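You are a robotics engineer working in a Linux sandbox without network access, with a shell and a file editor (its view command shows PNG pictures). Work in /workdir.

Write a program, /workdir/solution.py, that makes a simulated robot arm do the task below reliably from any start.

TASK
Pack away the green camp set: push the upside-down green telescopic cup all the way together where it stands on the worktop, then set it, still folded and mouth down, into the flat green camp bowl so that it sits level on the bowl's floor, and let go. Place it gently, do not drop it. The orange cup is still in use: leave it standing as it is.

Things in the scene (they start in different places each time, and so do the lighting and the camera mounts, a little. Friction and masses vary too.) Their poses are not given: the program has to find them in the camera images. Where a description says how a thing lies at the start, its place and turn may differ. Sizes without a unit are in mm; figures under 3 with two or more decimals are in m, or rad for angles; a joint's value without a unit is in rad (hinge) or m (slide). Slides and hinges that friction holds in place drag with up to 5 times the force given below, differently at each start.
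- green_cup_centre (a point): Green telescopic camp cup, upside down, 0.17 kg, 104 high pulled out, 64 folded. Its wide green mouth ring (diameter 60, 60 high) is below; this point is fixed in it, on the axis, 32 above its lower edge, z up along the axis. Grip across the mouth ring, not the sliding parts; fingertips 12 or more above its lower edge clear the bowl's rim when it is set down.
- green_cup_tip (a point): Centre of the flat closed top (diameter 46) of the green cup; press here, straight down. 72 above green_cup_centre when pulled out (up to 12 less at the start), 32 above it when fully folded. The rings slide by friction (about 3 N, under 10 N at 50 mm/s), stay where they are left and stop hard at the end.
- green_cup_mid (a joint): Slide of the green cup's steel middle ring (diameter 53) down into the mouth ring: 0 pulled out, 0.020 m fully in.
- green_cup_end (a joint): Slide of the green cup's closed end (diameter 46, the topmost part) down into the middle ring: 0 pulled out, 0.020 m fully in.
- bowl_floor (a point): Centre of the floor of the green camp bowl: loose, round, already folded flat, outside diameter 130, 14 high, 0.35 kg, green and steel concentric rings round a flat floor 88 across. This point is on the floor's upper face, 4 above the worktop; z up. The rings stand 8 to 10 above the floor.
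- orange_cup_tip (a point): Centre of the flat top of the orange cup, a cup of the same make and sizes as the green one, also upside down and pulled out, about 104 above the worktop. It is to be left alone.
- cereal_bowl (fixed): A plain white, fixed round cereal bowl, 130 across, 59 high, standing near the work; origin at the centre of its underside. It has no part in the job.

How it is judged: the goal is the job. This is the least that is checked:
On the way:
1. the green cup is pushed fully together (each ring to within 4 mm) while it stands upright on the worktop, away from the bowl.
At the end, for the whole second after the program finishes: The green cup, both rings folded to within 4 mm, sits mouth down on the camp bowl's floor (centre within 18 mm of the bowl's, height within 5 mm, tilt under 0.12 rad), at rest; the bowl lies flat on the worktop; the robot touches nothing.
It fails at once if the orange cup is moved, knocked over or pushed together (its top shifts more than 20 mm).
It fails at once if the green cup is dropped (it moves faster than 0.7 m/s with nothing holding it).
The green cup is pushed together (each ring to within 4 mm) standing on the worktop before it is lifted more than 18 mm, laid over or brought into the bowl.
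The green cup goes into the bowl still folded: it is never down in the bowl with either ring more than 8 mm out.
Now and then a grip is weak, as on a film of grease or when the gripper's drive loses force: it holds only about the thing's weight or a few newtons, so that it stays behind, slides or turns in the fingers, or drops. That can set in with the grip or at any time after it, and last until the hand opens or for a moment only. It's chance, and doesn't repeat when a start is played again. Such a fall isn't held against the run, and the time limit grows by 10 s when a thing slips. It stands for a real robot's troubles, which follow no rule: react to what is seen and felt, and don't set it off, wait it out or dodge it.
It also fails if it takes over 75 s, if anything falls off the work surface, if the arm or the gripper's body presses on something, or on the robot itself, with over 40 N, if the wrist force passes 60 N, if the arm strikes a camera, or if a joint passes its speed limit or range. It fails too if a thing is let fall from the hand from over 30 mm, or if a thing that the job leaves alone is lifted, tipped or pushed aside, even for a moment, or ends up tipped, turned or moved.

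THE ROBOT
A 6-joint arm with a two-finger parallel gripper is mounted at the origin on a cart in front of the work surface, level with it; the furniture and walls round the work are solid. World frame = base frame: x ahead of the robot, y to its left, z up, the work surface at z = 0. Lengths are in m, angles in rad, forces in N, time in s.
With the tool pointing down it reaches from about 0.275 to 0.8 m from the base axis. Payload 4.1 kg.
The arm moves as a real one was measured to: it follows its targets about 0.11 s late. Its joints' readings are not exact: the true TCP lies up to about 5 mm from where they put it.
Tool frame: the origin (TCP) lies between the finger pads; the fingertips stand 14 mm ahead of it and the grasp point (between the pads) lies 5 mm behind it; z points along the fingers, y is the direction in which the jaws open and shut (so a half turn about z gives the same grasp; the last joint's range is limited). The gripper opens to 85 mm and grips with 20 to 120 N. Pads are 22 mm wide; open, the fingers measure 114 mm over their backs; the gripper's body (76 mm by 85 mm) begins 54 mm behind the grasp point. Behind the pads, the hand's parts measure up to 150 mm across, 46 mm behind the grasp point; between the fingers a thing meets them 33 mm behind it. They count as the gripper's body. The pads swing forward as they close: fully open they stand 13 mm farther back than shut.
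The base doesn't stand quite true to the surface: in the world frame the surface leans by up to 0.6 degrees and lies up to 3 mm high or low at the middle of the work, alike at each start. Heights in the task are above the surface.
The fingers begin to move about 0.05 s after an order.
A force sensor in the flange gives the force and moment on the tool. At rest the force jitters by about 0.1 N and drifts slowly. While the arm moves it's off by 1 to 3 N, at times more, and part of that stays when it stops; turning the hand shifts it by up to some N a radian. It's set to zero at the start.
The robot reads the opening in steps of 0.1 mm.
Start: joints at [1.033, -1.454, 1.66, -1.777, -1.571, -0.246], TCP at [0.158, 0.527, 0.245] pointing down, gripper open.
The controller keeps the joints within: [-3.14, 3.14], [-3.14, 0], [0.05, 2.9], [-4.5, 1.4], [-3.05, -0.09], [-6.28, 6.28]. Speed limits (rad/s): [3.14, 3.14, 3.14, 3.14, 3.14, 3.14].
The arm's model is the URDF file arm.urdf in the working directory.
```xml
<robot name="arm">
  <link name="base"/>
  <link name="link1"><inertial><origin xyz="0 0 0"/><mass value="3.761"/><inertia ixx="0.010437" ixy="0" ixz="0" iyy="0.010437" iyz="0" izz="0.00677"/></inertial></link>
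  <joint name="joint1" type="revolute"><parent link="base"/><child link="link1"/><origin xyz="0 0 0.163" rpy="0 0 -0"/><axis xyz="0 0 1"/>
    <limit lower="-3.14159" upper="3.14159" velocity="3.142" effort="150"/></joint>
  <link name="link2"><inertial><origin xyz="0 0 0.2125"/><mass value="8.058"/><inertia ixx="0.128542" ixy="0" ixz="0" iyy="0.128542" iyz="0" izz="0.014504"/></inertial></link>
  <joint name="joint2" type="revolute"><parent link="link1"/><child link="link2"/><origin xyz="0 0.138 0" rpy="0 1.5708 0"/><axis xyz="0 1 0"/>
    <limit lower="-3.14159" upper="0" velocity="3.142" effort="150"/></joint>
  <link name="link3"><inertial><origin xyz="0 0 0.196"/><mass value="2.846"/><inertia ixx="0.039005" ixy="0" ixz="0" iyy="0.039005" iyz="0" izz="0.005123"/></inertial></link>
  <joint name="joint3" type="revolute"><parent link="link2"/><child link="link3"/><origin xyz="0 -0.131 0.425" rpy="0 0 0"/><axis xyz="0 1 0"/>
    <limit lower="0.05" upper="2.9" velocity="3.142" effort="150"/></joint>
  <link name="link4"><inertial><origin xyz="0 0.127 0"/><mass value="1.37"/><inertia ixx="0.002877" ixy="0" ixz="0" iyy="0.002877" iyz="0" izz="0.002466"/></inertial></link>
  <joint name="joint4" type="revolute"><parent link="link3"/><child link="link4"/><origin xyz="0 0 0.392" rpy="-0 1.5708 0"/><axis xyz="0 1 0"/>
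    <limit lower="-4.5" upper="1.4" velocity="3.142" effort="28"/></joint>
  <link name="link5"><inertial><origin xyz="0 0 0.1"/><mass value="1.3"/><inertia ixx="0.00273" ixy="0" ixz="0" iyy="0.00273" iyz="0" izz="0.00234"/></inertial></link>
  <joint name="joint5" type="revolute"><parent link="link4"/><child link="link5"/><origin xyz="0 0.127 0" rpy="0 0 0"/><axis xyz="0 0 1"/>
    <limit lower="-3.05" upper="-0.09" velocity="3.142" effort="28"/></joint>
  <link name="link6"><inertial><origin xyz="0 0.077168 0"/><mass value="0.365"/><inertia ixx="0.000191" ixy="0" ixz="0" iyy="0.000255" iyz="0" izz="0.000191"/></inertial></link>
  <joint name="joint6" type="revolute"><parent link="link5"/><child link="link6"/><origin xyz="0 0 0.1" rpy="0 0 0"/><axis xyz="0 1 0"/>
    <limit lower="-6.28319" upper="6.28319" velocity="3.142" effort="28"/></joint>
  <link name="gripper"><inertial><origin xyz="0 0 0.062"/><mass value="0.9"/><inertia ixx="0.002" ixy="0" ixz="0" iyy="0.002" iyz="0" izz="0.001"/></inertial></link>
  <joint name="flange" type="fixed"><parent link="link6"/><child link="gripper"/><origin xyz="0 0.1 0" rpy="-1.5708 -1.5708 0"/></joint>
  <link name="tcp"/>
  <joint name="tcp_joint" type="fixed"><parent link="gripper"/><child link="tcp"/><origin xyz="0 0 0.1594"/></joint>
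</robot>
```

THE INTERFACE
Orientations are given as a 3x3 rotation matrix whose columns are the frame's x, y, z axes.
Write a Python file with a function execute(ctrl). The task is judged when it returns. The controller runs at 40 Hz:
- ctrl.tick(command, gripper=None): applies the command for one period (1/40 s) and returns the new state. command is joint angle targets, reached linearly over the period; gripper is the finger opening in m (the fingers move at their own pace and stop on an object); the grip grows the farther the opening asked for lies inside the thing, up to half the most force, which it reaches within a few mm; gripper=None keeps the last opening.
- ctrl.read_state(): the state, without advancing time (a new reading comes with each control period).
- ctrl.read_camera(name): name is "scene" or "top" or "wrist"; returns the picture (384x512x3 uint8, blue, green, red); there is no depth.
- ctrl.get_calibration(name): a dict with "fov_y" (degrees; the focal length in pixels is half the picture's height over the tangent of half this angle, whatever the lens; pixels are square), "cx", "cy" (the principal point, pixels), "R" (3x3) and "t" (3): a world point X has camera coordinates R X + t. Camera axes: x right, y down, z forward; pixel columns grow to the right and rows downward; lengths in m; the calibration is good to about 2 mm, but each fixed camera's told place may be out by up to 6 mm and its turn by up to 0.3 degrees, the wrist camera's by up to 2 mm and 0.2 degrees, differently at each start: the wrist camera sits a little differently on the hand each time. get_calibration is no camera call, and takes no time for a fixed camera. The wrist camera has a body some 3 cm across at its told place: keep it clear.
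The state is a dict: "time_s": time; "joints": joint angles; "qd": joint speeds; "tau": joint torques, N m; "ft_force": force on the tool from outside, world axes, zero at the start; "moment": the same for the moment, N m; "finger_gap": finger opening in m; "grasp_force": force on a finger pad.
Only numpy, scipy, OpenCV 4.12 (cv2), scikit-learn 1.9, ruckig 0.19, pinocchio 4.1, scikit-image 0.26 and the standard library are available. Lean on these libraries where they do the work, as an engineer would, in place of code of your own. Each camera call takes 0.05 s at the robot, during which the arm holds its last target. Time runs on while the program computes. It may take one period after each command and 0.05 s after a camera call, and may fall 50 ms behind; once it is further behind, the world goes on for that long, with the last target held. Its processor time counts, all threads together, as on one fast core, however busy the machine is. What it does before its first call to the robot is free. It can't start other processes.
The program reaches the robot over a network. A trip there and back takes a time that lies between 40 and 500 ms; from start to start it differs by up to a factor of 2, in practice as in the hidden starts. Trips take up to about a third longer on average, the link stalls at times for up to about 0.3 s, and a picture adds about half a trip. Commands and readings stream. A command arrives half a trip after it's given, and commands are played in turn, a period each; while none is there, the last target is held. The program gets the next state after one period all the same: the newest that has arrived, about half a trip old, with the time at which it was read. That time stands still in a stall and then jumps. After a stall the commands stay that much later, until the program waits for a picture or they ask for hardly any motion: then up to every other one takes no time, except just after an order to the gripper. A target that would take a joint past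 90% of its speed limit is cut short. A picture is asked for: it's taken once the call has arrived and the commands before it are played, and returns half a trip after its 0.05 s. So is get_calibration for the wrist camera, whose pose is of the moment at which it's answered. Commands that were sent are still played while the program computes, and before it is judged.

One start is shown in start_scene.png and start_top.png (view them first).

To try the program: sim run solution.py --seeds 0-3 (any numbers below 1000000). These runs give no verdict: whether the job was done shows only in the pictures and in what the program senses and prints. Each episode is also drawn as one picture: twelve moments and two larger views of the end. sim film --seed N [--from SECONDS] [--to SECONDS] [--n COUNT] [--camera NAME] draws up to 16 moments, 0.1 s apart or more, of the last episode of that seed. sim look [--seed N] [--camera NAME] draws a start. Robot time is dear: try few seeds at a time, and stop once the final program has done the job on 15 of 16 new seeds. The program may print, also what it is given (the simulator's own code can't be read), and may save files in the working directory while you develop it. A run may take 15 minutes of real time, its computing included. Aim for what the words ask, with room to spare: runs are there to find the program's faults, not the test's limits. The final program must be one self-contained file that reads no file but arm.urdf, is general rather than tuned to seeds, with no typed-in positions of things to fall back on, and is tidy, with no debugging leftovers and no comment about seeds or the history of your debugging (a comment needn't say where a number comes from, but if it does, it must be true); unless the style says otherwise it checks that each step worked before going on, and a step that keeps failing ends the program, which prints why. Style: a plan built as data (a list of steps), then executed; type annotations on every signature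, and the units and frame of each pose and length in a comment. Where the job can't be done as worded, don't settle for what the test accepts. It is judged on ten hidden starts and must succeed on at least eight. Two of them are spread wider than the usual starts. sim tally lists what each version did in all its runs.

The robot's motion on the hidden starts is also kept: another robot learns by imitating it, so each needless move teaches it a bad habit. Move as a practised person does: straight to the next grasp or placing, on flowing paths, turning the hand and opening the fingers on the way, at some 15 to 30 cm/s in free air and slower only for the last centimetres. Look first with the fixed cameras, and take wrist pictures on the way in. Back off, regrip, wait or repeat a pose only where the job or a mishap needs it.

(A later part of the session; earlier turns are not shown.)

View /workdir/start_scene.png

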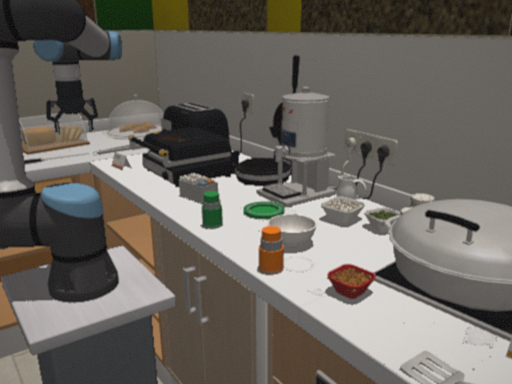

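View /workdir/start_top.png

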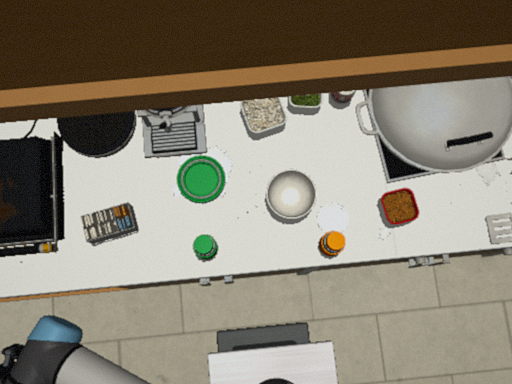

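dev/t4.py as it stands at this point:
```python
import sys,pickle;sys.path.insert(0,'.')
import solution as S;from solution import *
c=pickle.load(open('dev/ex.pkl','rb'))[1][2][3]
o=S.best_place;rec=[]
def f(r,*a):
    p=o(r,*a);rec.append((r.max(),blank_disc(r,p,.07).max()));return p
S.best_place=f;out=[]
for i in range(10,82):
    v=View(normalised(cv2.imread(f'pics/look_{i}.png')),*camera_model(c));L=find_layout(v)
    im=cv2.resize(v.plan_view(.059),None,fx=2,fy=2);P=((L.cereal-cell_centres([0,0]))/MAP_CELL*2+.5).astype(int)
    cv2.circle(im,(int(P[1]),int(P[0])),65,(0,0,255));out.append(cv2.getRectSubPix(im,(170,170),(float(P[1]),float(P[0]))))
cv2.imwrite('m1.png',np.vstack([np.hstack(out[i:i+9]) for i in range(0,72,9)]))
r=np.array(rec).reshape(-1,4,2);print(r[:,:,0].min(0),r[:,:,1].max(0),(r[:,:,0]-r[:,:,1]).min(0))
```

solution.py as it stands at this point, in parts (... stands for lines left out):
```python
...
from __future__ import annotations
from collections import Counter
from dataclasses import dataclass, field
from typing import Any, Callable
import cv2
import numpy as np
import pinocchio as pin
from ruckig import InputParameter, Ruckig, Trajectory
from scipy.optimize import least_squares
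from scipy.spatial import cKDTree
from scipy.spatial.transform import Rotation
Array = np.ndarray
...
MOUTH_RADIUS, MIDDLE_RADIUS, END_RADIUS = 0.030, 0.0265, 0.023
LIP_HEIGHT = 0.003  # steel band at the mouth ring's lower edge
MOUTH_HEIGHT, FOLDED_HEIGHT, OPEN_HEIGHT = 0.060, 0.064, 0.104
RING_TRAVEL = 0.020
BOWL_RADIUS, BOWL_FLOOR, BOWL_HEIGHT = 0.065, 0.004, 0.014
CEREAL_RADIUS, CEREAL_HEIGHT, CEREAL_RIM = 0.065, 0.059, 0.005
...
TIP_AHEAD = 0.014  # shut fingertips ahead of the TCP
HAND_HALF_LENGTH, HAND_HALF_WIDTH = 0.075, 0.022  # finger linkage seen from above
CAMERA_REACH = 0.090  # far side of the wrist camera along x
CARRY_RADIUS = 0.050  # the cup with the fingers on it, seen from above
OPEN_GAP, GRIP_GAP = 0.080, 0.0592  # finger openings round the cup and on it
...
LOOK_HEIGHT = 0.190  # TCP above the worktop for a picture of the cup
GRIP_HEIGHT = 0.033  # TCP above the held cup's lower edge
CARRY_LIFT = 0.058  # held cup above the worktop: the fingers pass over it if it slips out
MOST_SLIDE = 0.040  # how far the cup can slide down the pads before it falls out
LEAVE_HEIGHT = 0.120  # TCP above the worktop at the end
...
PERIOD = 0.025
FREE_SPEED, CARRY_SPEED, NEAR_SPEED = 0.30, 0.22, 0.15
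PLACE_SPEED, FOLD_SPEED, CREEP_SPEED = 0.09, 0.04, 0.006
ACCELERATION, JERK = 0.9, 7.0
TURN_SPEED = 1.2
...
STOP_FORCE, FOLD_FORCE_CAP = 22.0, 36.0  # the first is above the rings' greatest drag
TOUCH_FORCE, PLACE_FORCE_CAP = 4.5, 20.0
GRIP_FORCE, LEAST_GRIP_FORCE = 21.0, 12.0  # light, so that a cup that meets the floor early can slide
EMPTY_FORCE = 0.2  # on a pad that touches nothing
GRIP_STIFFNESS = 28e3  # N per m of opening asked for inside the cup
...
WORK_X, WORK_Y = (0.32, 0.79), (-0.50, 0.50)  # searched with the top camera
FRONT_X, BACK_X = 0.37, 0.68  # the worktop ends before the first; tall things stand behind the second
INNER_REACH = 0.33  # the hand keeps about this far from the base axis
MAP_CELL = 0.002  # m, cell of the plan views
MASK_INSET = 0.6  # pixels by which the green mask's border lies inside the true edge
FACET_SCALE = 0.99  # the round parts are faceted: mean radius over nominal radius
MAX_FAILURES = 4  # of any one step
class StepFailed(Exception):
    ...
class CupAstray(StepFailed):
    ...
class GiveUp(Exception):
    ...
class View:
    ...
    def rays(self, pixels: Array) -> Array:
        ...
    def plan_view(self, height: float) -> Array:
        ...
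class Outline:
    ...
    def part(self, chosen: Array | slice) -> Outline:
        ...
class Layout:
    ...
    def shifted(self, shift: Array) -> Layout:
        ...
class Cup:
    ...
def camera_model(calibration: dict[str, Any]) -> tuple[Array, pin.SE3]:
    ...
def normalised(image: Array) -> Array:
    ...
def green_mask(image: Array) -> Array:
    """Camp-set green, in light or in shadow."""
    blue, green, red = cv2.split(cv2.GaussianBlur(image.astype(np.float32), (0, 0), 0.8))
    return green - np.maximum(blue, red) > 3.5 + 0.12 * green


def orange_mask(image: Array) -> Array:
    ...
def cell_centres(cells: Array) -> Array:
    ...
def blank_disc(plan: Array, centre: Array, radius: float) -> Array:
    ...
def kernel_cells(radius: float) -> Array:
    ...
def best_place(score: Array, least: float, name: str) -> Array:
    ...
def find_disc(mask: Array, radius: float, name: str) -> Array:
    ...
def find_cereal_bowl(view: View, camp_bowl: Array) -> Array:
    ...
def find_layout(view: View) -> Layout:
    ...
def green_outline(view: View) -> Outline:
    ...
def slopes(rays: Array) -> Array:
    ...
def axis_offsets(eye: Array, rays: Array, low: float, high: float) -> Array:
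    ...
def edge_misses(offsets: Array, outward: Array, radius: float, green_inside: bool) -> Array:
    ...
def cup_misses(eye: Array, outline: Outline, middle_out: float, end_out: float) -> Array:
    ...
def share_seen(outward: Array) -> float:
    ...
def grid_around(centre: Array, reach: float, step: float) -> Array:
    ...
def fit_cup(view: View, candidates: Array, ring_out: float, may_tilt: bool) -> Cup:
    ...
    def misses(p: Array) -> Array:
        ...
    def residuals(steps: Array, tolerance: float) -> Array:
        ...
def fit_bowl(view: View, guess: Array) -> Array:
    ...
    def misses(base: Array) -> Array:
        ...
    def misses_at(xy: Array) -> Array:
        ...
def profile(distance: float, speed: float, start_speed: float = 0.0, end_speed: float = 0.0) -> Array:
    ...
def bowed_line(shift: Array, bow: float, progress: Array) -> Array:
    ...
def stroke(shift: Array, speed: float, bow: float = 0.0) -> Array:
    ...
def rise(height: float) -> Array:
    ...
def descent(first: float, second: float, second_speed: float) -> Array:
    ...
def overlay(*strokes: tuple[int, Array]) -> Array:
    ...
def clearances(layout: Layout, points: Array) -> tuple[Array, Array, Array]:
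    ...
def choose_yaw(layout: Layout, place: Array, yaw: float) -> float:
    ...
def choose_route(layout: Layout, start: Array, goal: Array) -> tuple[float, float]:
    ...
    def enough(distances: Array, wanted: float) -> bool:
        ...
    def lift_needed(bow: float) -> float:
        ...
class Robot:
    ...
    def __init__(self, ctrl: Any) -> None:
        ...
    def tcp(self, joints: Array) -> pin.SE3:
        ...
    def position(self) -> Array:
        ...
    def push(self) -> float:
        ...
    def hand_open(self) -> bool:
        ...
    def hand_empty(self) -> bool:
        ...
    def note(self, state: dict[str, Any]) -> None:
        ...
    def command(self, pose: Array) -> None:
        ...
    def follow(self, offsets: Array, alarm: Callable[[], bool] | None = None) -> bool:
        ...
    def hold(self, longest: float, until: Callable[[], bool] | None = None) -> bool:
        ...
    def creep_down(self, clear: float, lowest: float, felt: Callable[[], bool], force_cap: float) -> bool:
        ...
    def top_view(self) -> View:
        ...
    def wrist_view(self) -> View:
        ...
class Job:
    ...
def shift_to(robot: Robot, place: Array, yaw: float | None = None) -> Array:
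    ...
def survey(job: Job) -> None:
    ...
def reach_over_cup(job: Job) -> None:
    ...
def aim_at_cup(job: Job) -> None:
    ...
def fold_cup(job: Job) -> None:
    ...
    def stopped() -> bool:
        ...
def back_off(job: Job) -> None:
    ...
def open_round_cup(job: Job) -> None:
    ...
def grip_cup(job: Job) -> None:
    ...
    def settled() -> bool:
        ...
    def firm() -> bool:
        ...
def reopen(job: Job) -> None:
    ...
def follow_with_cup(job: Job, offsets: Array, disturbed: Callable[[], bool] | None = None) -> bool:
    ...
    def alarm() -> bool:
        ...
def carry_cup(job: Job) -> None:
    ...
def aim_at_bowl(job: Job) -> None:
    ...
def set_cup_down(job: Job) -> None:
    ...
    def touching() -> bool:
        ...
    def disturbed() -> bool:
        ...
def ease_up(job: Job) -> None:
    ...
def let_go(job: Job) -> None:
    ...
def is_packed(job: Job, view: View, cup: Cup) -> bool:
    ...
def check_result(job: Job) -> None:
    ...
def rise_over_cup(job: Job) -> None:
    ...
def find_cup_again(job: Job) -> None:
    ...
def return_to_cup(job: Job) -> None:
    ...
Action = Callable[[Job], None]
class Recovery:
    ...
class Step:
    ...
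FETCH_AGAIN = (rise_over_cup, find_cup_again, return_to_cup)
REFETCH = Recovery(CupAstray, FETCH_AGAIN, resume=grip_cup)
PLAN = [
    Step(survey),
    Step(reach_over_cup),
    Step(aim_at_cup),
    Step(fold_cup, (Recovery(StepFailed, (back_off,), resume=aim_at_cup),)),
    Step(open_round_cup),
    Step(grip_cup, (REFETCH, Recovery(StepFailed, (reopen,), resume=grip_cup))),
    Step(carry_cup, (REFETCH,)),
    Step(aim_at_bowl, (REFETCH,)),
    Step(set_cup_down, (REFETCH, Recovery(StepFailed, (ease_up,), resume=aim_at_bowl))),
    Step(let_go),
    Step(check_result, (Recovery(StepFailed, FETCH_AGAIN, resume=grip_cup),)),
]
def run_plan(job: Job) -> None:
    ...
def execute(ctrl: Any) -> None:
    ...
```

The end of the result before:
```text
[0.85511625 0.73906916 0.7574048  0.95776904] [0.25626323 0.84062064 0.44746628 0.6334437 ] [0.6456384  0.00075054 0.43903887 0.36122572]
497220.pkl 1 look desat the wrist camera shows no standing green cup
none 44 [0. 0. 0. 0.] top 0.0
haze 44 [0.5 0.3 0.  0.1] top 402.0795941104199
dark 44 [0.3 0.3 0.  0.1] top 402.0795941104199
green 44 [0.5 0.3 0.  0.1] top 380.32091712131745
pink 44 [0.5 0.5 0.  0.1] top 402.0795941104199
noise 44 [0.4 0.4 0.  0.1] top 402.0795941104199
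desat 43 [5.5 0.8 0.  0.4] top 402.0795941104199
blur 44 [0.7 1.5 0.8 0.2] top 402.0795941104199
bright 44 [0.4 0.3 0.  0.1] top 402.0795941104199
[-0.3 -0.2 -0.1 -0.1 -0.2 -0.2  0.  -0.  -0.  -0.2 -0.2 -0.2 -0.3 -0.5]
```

```bash
cd /workdir; python - <<'E'
s=open('solution.py').read()
def R(a,b):
    global s
    assert s.count(a)==1,a
    s=s.replace(a,b)
R("    return green - np.maximum(blue, red) > 3.5 + 0.12 * green","    return (green - np.maximum(blue, red) > 3.5 + 0.12 * green) & (green - red > 0.7 * (green - blue))")
R("Camp-set green, in light or in shadow.","Camp-set green, in light or in shadow, but not the yellower green of herbs.")
open('solution.py','w').write(s)
E
python dev/t4.py; OMP_NUM_THREADS=1 python dev/t6.py; OMP_NUM_THREADS=1 python dev/t1.py >/dev/null
cat > dev/t7.py <<'E'
import sys,pickle;sys.path[:0]=['.','dev']
import old as O;from solution import *
c=pickle.load(open('dev/ex.pkl','rb'))[1][2][3];rng=np.random.default_rng(0)
D={'none':lambda x:x,'haze':lambda x:x*.85+25,'dark':lambda x:x*.55+rng.normal(0,2.5,x.shape),'green':lambda x:x*[.9,1.03,.95],'pink':lambda x:x*[1,.92,1.08],'blue':lambda x:x*[1.12,1,.88],'desat':lambda x:.65*x+.35*x.mean(2,keepdims=True),'bright':lambda x:x*1.3}
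for k,d in D.items():
    e=[]
    for i in range(10,82):
        im=cv2.imread(f'pics/look_{i}.png');A=O.find_layout(O.View(im,*camera_model(c)))
        try:L=find_layout(View(normalised(np.clip(d(im.astype(float)),0,255).astype(np.uint8)),*camera_model(c)));e.append([np.linalg.norm(getattr(L,a)-getattr(A,a))*1e3 for a in('cup','bowl','orange','cereal')])
        except StepFailed as x:print(i,x)
    print(k,np.max(e,0).round(1),(np.array(e)>10).sum(0))
E
python dev/t7.py
```

```text
[0.85511625 0.73906916 0.7574048  0.95776904] [0.25626323 0.00282087 0.44746628 0.6334437 ] [0.6456384  0.73906916 0.43903887 0.36122572]
497220.pkl 1 look desat the wrist camera shows no standing green cup
none 44 [0. 0. 0. 0.] top 0.0
haze 44 [0.5 0.3 0.  0.1] top 2.8284271247461925
dark 44 [0.3 0.3 0.  0.1] top 4.472135954999583
green 44 [0.5 0.3 0.  0.1] top 0.0
pink 44 [0.5 0.5 0.  0.1] top 0.0
noise 44 [0.4 0.4 0.  0.2] top 2.8284271247461925
desat 43 [5.5 0.8 0.  0.4] top 2.8284271247461925
blur 44 [0.7 1.5 0.8 0.2] top 2.8284271247461925
bright 44 [0.4 0.3 0.  0.1] top 2.8284271247461925
[-0.3 -0.2 -0.1 -0.1 -0.2 -0.2  0.  -0.  -0.  -0.2 -0.2 -0.2 -0.3 -0.5]
none [6.  2.  2.8 2. ] [0 0 0 0]
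haze [6.  2.  2.8 2. ] [0 0 0 0]
dark [4.5 2.  2.8 2. ] [0 0 0 0]
green [6.  2.  2.8 2. ] [0 0 0 0]
pink [4.5 2.  2.8 2. ] [0 0 0 0]
blue [4.5 2.  2.8 2. ] [0 0 0 0]
desat [4.5 2.  2.8 0. ] [0 0 0 0]
bright [6.  2.  2.8 0. ] [0 0 0 0]
```

```bash
cd /workdir; sim run solution.py --seeds 104 | grep -v '^ *[0-9.]* s: '; sim run solution.py --seeds 2000-2007 | grep -v '^ *[0-9.]* s: '
```

```text
seed 104: ran (16.77 s)
  peaks (forces smoothed over 0.04 s; joint_speed as a share of its limit): {'wrist_N': 29.69, 'joint_speed': 0.28}
  printed:
      cup's top at [0.5302 0.2305 0.0952] m, pulled out by 0.0364 m
      hard stop +0.0002 m from the nominal folded height
      grip 21.7 N at an opening of 0.0597 m
      route bowed by 0.00 m, lifted by 0.099 m
      bowl at [ 0.5823 -0.2536] m; the cup hangs 0.0349 m below the TCP
      floor felt, -0.0023 m from the expected height
      cup's top 0.0009 m off the bowl's centre and 0.0634 m above the worktop, pulled out by -0.0044 m
    Done: the folded cup sits in the camp bowl.
seed 104 drawn, picture: /workdir/pics/film_27_104.png
1 run
seed 2000: ran (16.11 s)
  peaks (forces smoothed over 0.04 s; joint_speed as a share of its limit): {'wrist_N': 30.82, 'joint_speed': 0.26}
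  printed:
      cup's top at [ 0.4924 -0.1336  0.0911] m, pulled out by 0.0370 m
      hard stop -0.0013 m from the nominal folded height
      grip 21.1 N at an opening of 0.0595 m
      route bowed by 0.00 m, lifted by 0.058 m
      bowl at [ 0.6504 -0.2082] m; the cup hangs 0.0338 m below the TCP
      floor felt, +0.0012 m from the expected height
      cup's top 0.0007 m off the bowl's centre and 0.0673 m above the worktop, pulled out by -0.0033 m
    Done: the folded cup sits in the camp bowl.
seed 2001: ran (15.72 s)
  peaks (forces smoothed over 0.04 s; joint_speed as a share of its limit): {'wrist_N': 31.48, 'joint_speed': 0.27}
  printed:
      cup's top at [ 0.4865 -0.2111  0.0902] m, pulled out by 0.0286 m
      hard stop -0.0015 m from the nominal folded height
      grip 21.3 N at an opening of 0.0595 m
      route bowed by 0.00 m, lifted by 0.058 m
      bowl at [ 0.6221 -0.0147] m; the cup hangs 0.0348 m below the TCP
      floor felt, +0.0006 m from the expected height
      cup's top 0.0012 m off the bowl's centre and 0.0676 m above the worktop, pulled out by -0.0020 m
    Done: the folded cup sits in the camp bowl.
seed 2002: ran (17.58 s)
  peaks (forces smoothed over 0.04 s; joint_speed as a share of its limit): {'wrist_N': 30.23, 'joint_speed': 0.29}
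  printed:
      cup's top at [ 0.5551 -0.2504  0.0968] m, pulled out by 0.0328 m
      hard stop -0.0008 m from the nominal folded height
      grip 21.4 N at an opening of 0.0595 m
      route bowed by 0.00 m, lifted by 0.099 m
      bowl at [0.5961 0.1899] m; the cup hangs 0.0350 m below the TCP
      floor felt, +0.0000 m from the expected height
      cup's top 0.0014 m off the bowl's centre and 0.0662 m above the worktop, pulled out by -0.0041 m
    Done: the folded cup sits in the camp bowl.
seed 2003: ran (15.69 s)
  peaks (forces smoothed over 0.04 s; joint_speed as a share of its limit): {'wrist_N': 32.06, 'joint_speed': 0.25}
  printed:
      cup's top at [ 0.4907 -0.0795  0.0953] m, pulled out by 0.0359 m
      hard stop -0.0012 m from the nominal folded height
      grip 20.3 N at an opening of 0.0595 m
      route bowed by 0.00 m, lifted by 0.058 m
      bowl at [0.5893 0.151 ] m; the cup hangs 0.0359 m below the TCP
      floor felt, -0.0009 m from the expected height
      cup's top 0.0017 m off the bowl's centre and 0.0640 m above the worktop, pulled out by -0.0092 m
    Done: the folded cup sits in the camp bowl.
seed 2004: ran (17.32 s, 0.05 s of it while the program computed)
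  peaks (forces smoothed over 0.04 s; joint_speed as a share of its limit): {'wrist_N': 32.01, 'joint_speed': 0.28}
  printed:
      cup's top at [ 0.4688 -0.1945  0.0883] m, pulled out by 0.0286 m
      hard stop -0.0016 m from the nominal folded height
      grip 21.1 N at an opening of 0.0595 m
      route bowed by 0.00 m, lifted by 0.058 m
      bowl at [ 0.655  -0.2195] m; the cup hangs 0.0363 m below the TCP
      floor felt, -0.0008 m from the expected height
      cup's top 0.0015 m off the bowl's centre and 0.0657 m above the worktop, pulled out by -0.0028 m
    Done: the folded cup sits in the camp bowl.
seed 2005: ran (15.92 s, 0.05 s of it while the program computed)
  peaks (forces smoothed over 0.04 s; joint_speed as a share of its limit): {'wrist_N': 31.01, 'joint_speed': 0.21}
  printed:
      cup's top at [0.4929 0.1687 0.0918] m, pulled out by 0.0286 m
      hard stop -0.0005 m from the nominal folded height
      grip 20.7 N at an opening of 0.0595 m
      route bowed by 0.00 m, lifted by 0.058 m
      bowl at [ 0.62   -0.2035] m; the cup hangs 0.0343 m below the TCP
      floor felt, -0.0006 m from the expected height
      cup's top 0.0010 m off the bowl's centre and 0.0647 m above the worktop, pulled out by -0.0054 m
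    Done: the folded cup sits in the camp bowl.
seed 2006: ran (15.92 s)
  peaks (forces smoothed over 0.04 s; joint_speed as a share of its limit): {'wrist_N': 30.36, 'joint_speed': 0.19}
  printed:
      cup's top at [0.5054 0.2369 0.096 ] m, pulled out by 0.0322 m
      hard stop -0.0000 m from the nominal folded height
      grip 21.3 N at an opening of 0.0595 m
      route bowed by 0.00 m, lifted by 0.099 m
      bowl at [ 0.5388 -0.0813] m; the cup hangs 0.0345 m below the TCP
      floor felt, -0.0019 m from the expected height
      cup's top 0.0019 m off the bowl's centre and 0.0662 m above the worktop, pulled out by -0.0019 m
    Done: the folded cup sits in the camp bowl.
seed 2007: ran (16.91 s)
  peaks (forces smoothed over 0.04 s; joint_speed as a share of its limit): {'wrist_N': 30.92, 'joint_speed': 0.2}
  printed:
      cup's top at [0.4393 0.2604 0.0948] m, pulled out by 0.0312 m
      hard stop -0.0006 m from the nominal folded height
      grip 21.0 N at an opening of 0.0595 m
      route bowed by 0.00 m, lifted by 0.058 m
      bowl at [0.4912 0.065 ] m; the cup hangs 0.0350 m below the TCP
      floor felt, -0.0019 m from the expected height
      cup's top 0.0009 m off the bowl's centre and 0.0637 m above the worktop, pulled out by -0.0043 m
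    Done: the folded cup sits in the camp bowl.
seed 2000 drawn, picture: /workdir/pics/film_35_2000.png
seed 2001 drawn, picture: /workdir/pics/film_35_2001.png
seed 2002 drawn, picture: /workdir/pics/film_35_2002.png
seed 2003 drawn, picture: /workdir/pics/film_35_2003.png
seed 2004 drawn, picture: /workdir/pics/film_35_2004.png
seed 2005 drawn, picture: /workdir/pics/film_35_2005.png
seed 2006 drawn, picture: /workdir/pics/film_35_2006.png
seed 2007 drawn, picture: /workdir/pics/film_35_2007.png
8 run
```

```bash
cd /workdir; sim run solution.py --seeds 2008-2015 | grep -v '^ *[0-9.]* s: '; python - <<'E'
import cv2,glob,numpy as np
a=[cv2.resize(cv2.imread(glob.glob(f'/workdir/pics/film_*_{s}.png')[0])[675:],None,fx=.55,fy=.55,interpolation=cv2.INTER_AREA) for s in range(2000,2016)]
a+=[a[0]*0]*2
cv2.imwrite('/workdir/m1.png',np.vstack([np.hstack(a[i:i+3]) for i in range(0,18,3)]))
E
sim tally
```

View /workdir/m1.png

```text
seed 2008: ran (17.85 s)
  peaks (forces smoothed over 0.04 s; joint_speed as a share of its limit): {'wrist_N': 30.95, 'joint_speed': 0.21}
  printed:
      cup's top at [0.4956 0.1742 0.0948] m, pulled out by 0.0313 m
      hard stop -0.0003 m from the nominal folded height
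      grip 21.4 N at an opening of 0.0595 m
      route bowed by 0.02 m, lifted by 0.099 m
      bowl at [ 0.4973 -0.1978] m; the cup hangs 0.0342 m below the TCP
      floor felt, -0.0020 m from the expected height
      cup's top 0.0012 m off the bowl's centre and 0.0647 m above the worktop, pulled out by -0.0041 m
    Done: the folded cup sits in the camp bowl.
seed 2009: ran (15.7 s)
  peaks (forces smoothed over 0.04 s; joint_speed as a share of its limit): {'wrist_N': 31.71, 'joint_speed': 0.24}
  printed:
      cup's top at [0.4729 0.0246 0.0944] m, pulled out by 0.0329 m
      hard stop -0.0011 m from the nominal folded height
      grip 21.2 N at an opening of 0.0595 m
      route bowed by 0.00 m, lifted by 0.058 m
      bowl at [ 0.5986 -0.1843] m; the cup hangs 0.0346 m below the TCP
      floor felt, -0.0004 m from the expected height
      cup's top 0.0011 m off the bowl's centre and 0.0658 m above the worktop, pulled out by -0.0037 m
    Done: the folded cup sits in the camp bowl.
seed 2010: ran (17.22 s, 0.05 s of it while the program computed)
  peaks (forces smoothed over 0.04 s; joint_speed as a share of its limit): {'wrist_N': 31.33, 'joint_speed': 0.22}
  printed:
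      cup's top at [0.4861 0.1198 0.0944] m, pulled out by 0.0344 m
      hard stop -0.0006 m from the nominal folded height
      grip 21.3 N at an opening of 0.0595 m
      route bowed by 0.00 m, lifted by 0.099 m
      bowl at [ 0.6102 -0.1252] m; the cup hangs 0.0348 m below the TCP
      floor felt, -0.0009 m from the expected height
      cup's top 0.0008 m off the bowl's centre and 0.0643 m above the worktop, pulled out by -0.0085 m
    Done: the folded cup sits in the camp bowl.
seed 2011: ran (18.5 s, 0.07 s of it while the program computed)
  peaks (forces smoothed over 0.04 s; joint_speed as a share of its limit): {'wrist_N': 32.0, 'joint_speed': 0.3}
  printed:
      cup's top at [ 0.415  -0.226   0.0926] m, pulled out by 0.0331 m
      hard stop -0.0022 m from the nominal folded height
      grip 20.9 N at an opening of 0.0595 m
      route bowed by -0.10 m, lifted by 0.099 m
      bowl at [0.5375 0.1965] m; the cup hangs 0.0352 m below the TCP
      floor felt, +0.0005 m from the expected height
      cup's top 0.0023 m off the bowl's centre and 0.0686 m above the worktop, pulled out by -0.0019 m
    Done: the folded cup sits in the camp bowl.
seed 2012: ran (15.38 s, 0.05 s of it while the program computed)
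  peaks (forces smoothed over 0.04 s; joint_speed as a share of its limit): {'wrist_N': 31.55, 'joint_speed': 0.23}
  printed:
      cup's top at [0.4563 0.087  0.1018] m, pulled out by 0.0385 m
      hard stop -0.0011 m from the nominal folded height
      grip 20.4 N at an opening of 0.0595 m
      route bowed by 0.00 m, lifted by 0.058 m
      bowl at [0.6006 0.0757] m; the cup hangs 0.0326 m below the TCP
      floor felt, +0.0022 m from the expected height
      cup's top 0.0017 m off the bowl's centre and 0.0673 m above the worktop, pulled out by -0.0078 m
    Done: the folded cup sits in the camp bowl.
seed 2013: ran (18.27 s, 0.06 s of it while the program computed)
  peaks (forces smoothed over 0.04 s; joint_speed as a share of its limit): {'wrist_N': 32.48, 'joint_speed': 0.3}
  printed:
      cup's top at [ 0.4051 -0.1795  0.0926] m, pulled out by 0.0323 m
      hard stop -0.0022 m from the nominal folded height
      grip 21.1 N at an opening of 0.0595 m
      route bowed by 0.00 m, lifted by 0.058 m
      bowl at [ 0.5954 -0.1744] m; the cup hangs 0.0354 m below the TCP
      floor felt, -0.0000 m from the expected height
      cup's top 0.0014 m off the bowl's centre and 0.0662 m above the worktop, pulled out by -0.0084 m
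    Done: the folded cup sits in the camp bowl.
seed 2014: ran (18.84 s)
  peaks (forces smoothed over 0.04 s; joint_speed as a share of its limit): {'wrist_N': 31.43, 'joint_speed': 0.32}
  printed:
      cup's top at [0.4117 0.185  0.0904] m, pulled out by 0.0312 m
      hard stop -0.0012 m from the nominal folded height
      grip 21.5 N at an opening of 0.0597 m
      route bowed by 0.07 m, lifted by 0.099 m
      bowl at [ 0.5959 -0.1942] m; the cup hangs 0.0368 m below the TCP
      floor felt, -0.0025 m from the expected height
      cup's top 0.0010 m off the bowl's centre and 0.0649 m above the worktop, pulled out by -0.0018 m
    Done: the folded cup sits in the camp bowl.
seed 2015: ran (16.54 s)
  peaks (forces smoothed over 0.04 s; joint_speed as a share of its limit): {'wrist_N': 31.78, 'joint_speed': 0.43}
  printed:
      cup's top at [ 0.4423 -0.0687  0.0947] m, pulled out by 0.0343 m
      hard stop -0.0016 m from the nominal folded height
      grip 20.6 N at an opening of 0.0595 m
      route bowed by 0.00 m, lifted by 0.058 m
      bowl at [ 0.6434 -0.2023] m; the cup hangs 0.0334 m below the TCP
      floor felt, +0.0019 m from the expected height
      cup's top 0.0002 m off the bowl's centre and 0.0672 m above the worktop, pulled out by -0.0069 m
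    Done: the folded cup sits in the camp bowl.
seed 2008 drawn, picture: /workdir/pics/film_43_2008.png
seed 2009 drawn, picture: /workdir/pics/film_43_2009.png
seed 2010 drawn, picture: /workdir/pics/film_43_2010.png
seed 2011 drawn, picture: /workdir/pics/film_43_2011.png
seed 2012 drawn, picture: /workdir/pics/film_43_2012.png
seed 2013 drawn, picture: /workdir/pics/film_43_2013.png
seed 2014 drawn, picture: /workdir/pics/film_43_2014.png
seed 2015 drawn, picture: /workdir/pics/film_43_2015.png
8 run
version 1, dev/probe.py: 1 runs, on seeds 0; peak wrist force 0 N, highest fall 0 mm, largest shift of a thing to be left alone 0 mm
version 2, dev/explore.py: 1 runs, on seeds 0; peak wrist force 34 N, highest fall 0 mm, largest shift of a thing to be left alone 0 mm
version 3, dev/run.py: 4 runs, on seeds 1-4; peak wrist force 32 N, highest fall 0 mm, largest shift of a thing to be left alone 0 mm
version 4, dev/runf.py: 4 runs, on seeds 5-8; peak wrist force 32 N, highest fall 42 mm, largest shift of a thing to be left alone 0 mm
version 5, dev/runf.py: 3 runs, on seeds 9-11; peak wrist force 62 N, highest fall 31 mm, largest shift of a thing to be left alone 0 mm
version 6, dev/runf.py: 1 runs, on seeds 18; peak wrist force 63 N, highest fall 20 mm, largest shift of a thing to be left alone 0 mm
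version 7, dev/runf.py: 3 runs, on seeds 12-14; peak wrist force 48 N, highest fall 1 mm, largest shift of a thing to be left alone 0 mm
version 8, solution.py: 8 runs, on seeds 100-107; peak wrist force 32 N, highest fall 0 mm, largest shift of a thing to be left alone 0 mm
version 9, dev/run.py: 1 runs, on seeds 104; peak wrist force 1 N, highest fall 0 mm, largest shift of a thing to be left alone 0 mm
version 10, solution.py as it stands: 17 runs, on seeds 104,2000-2015; peak wrist force 32 N, highest fall 0 mm, largest shift of a thing to be left alone 0 mm
```

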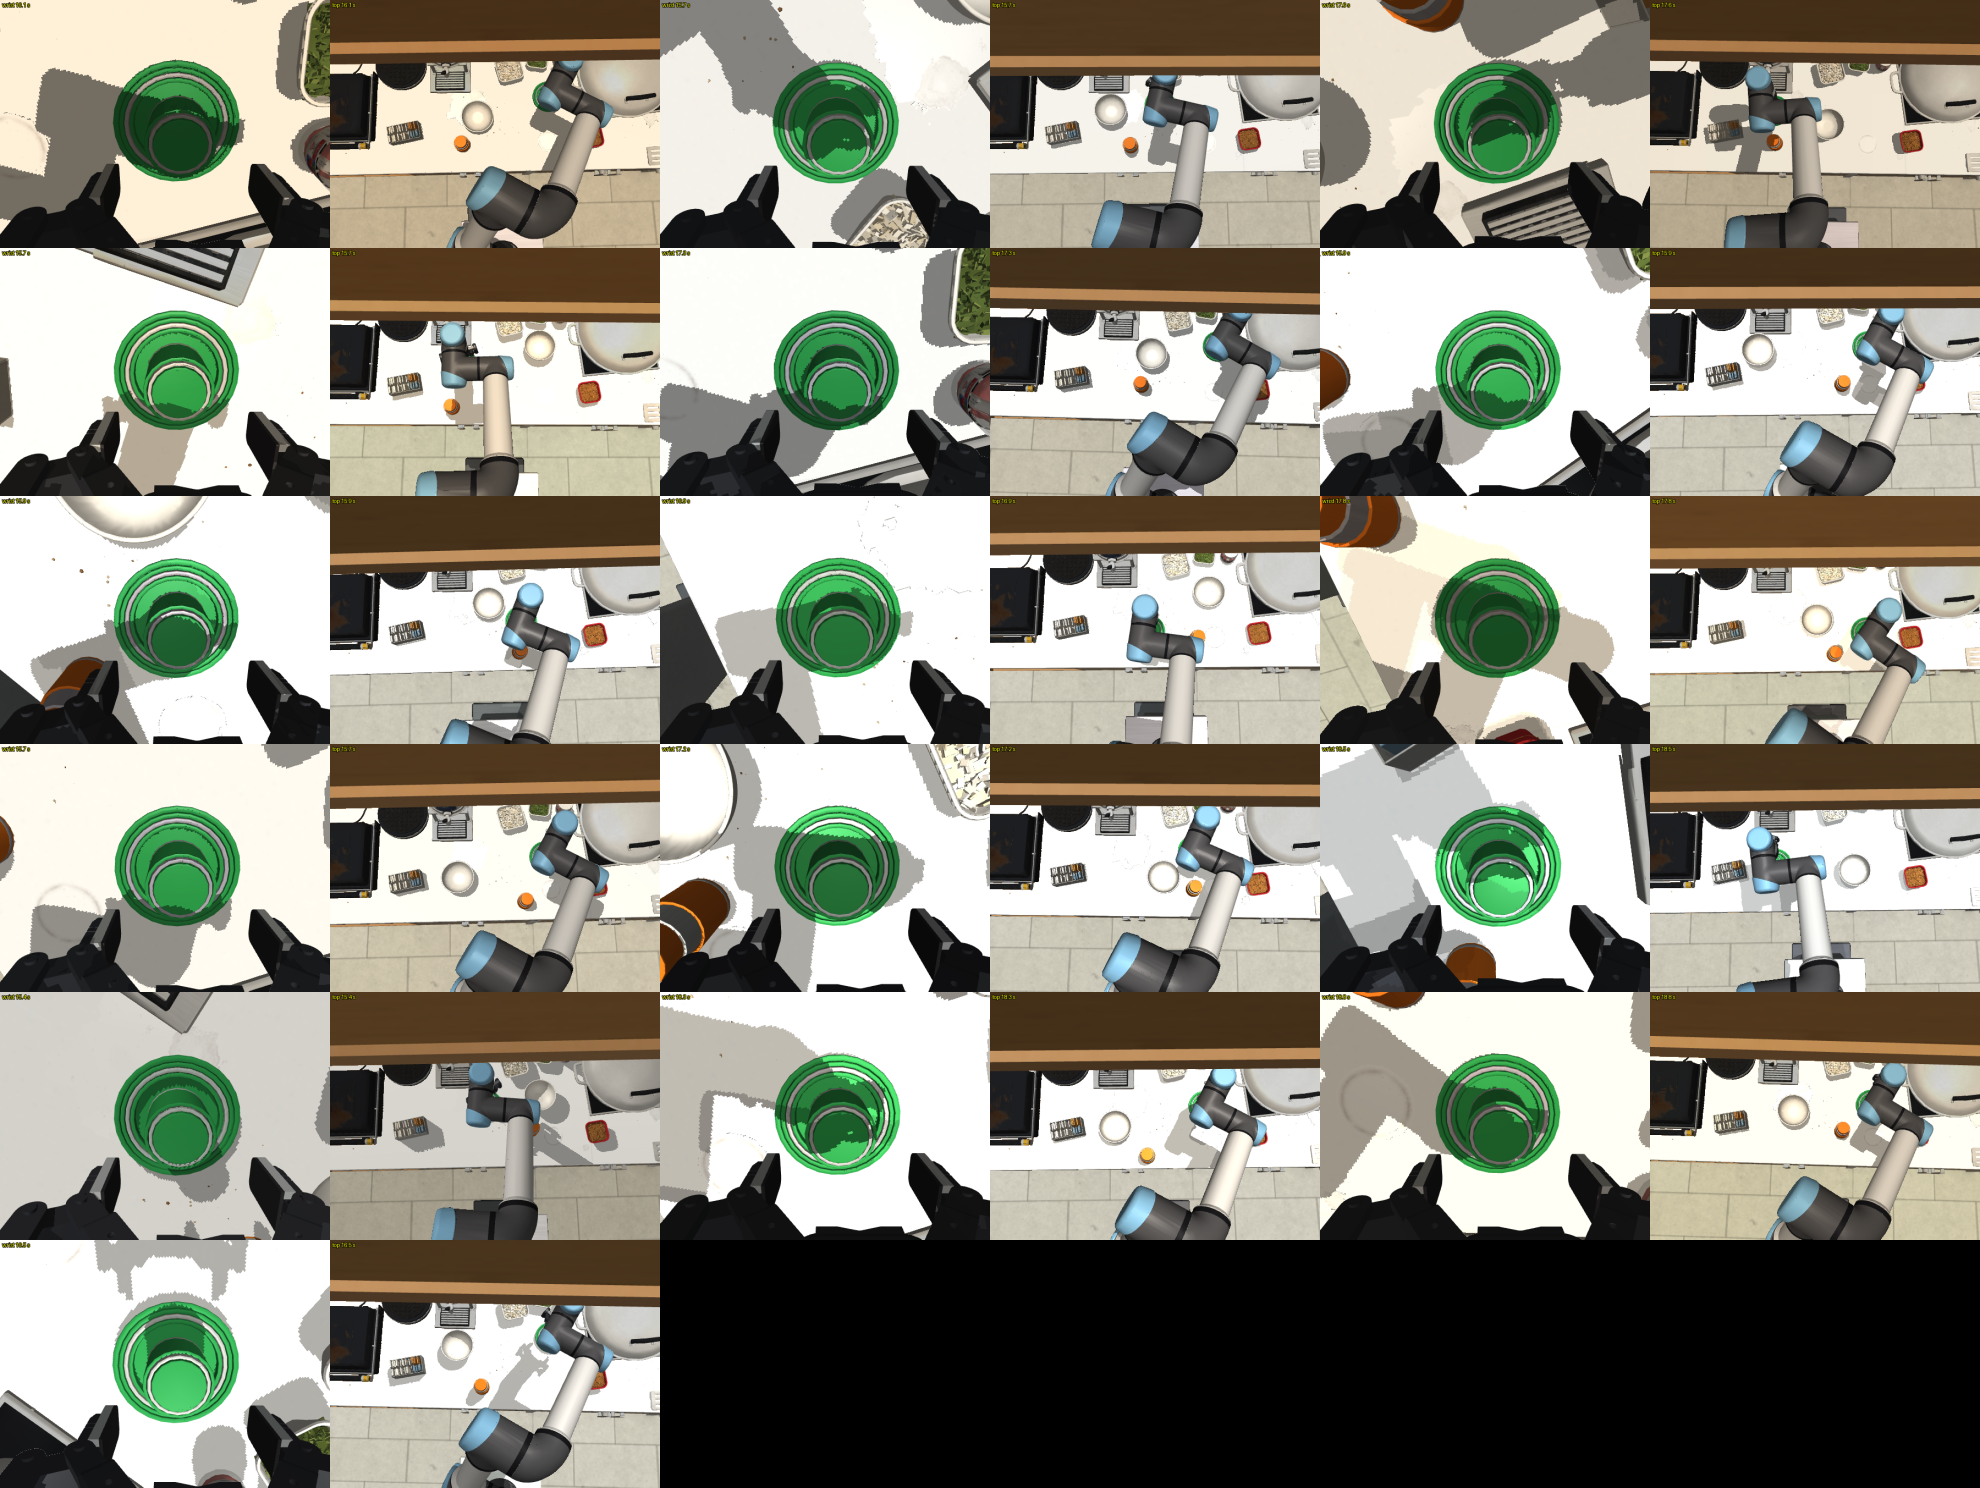

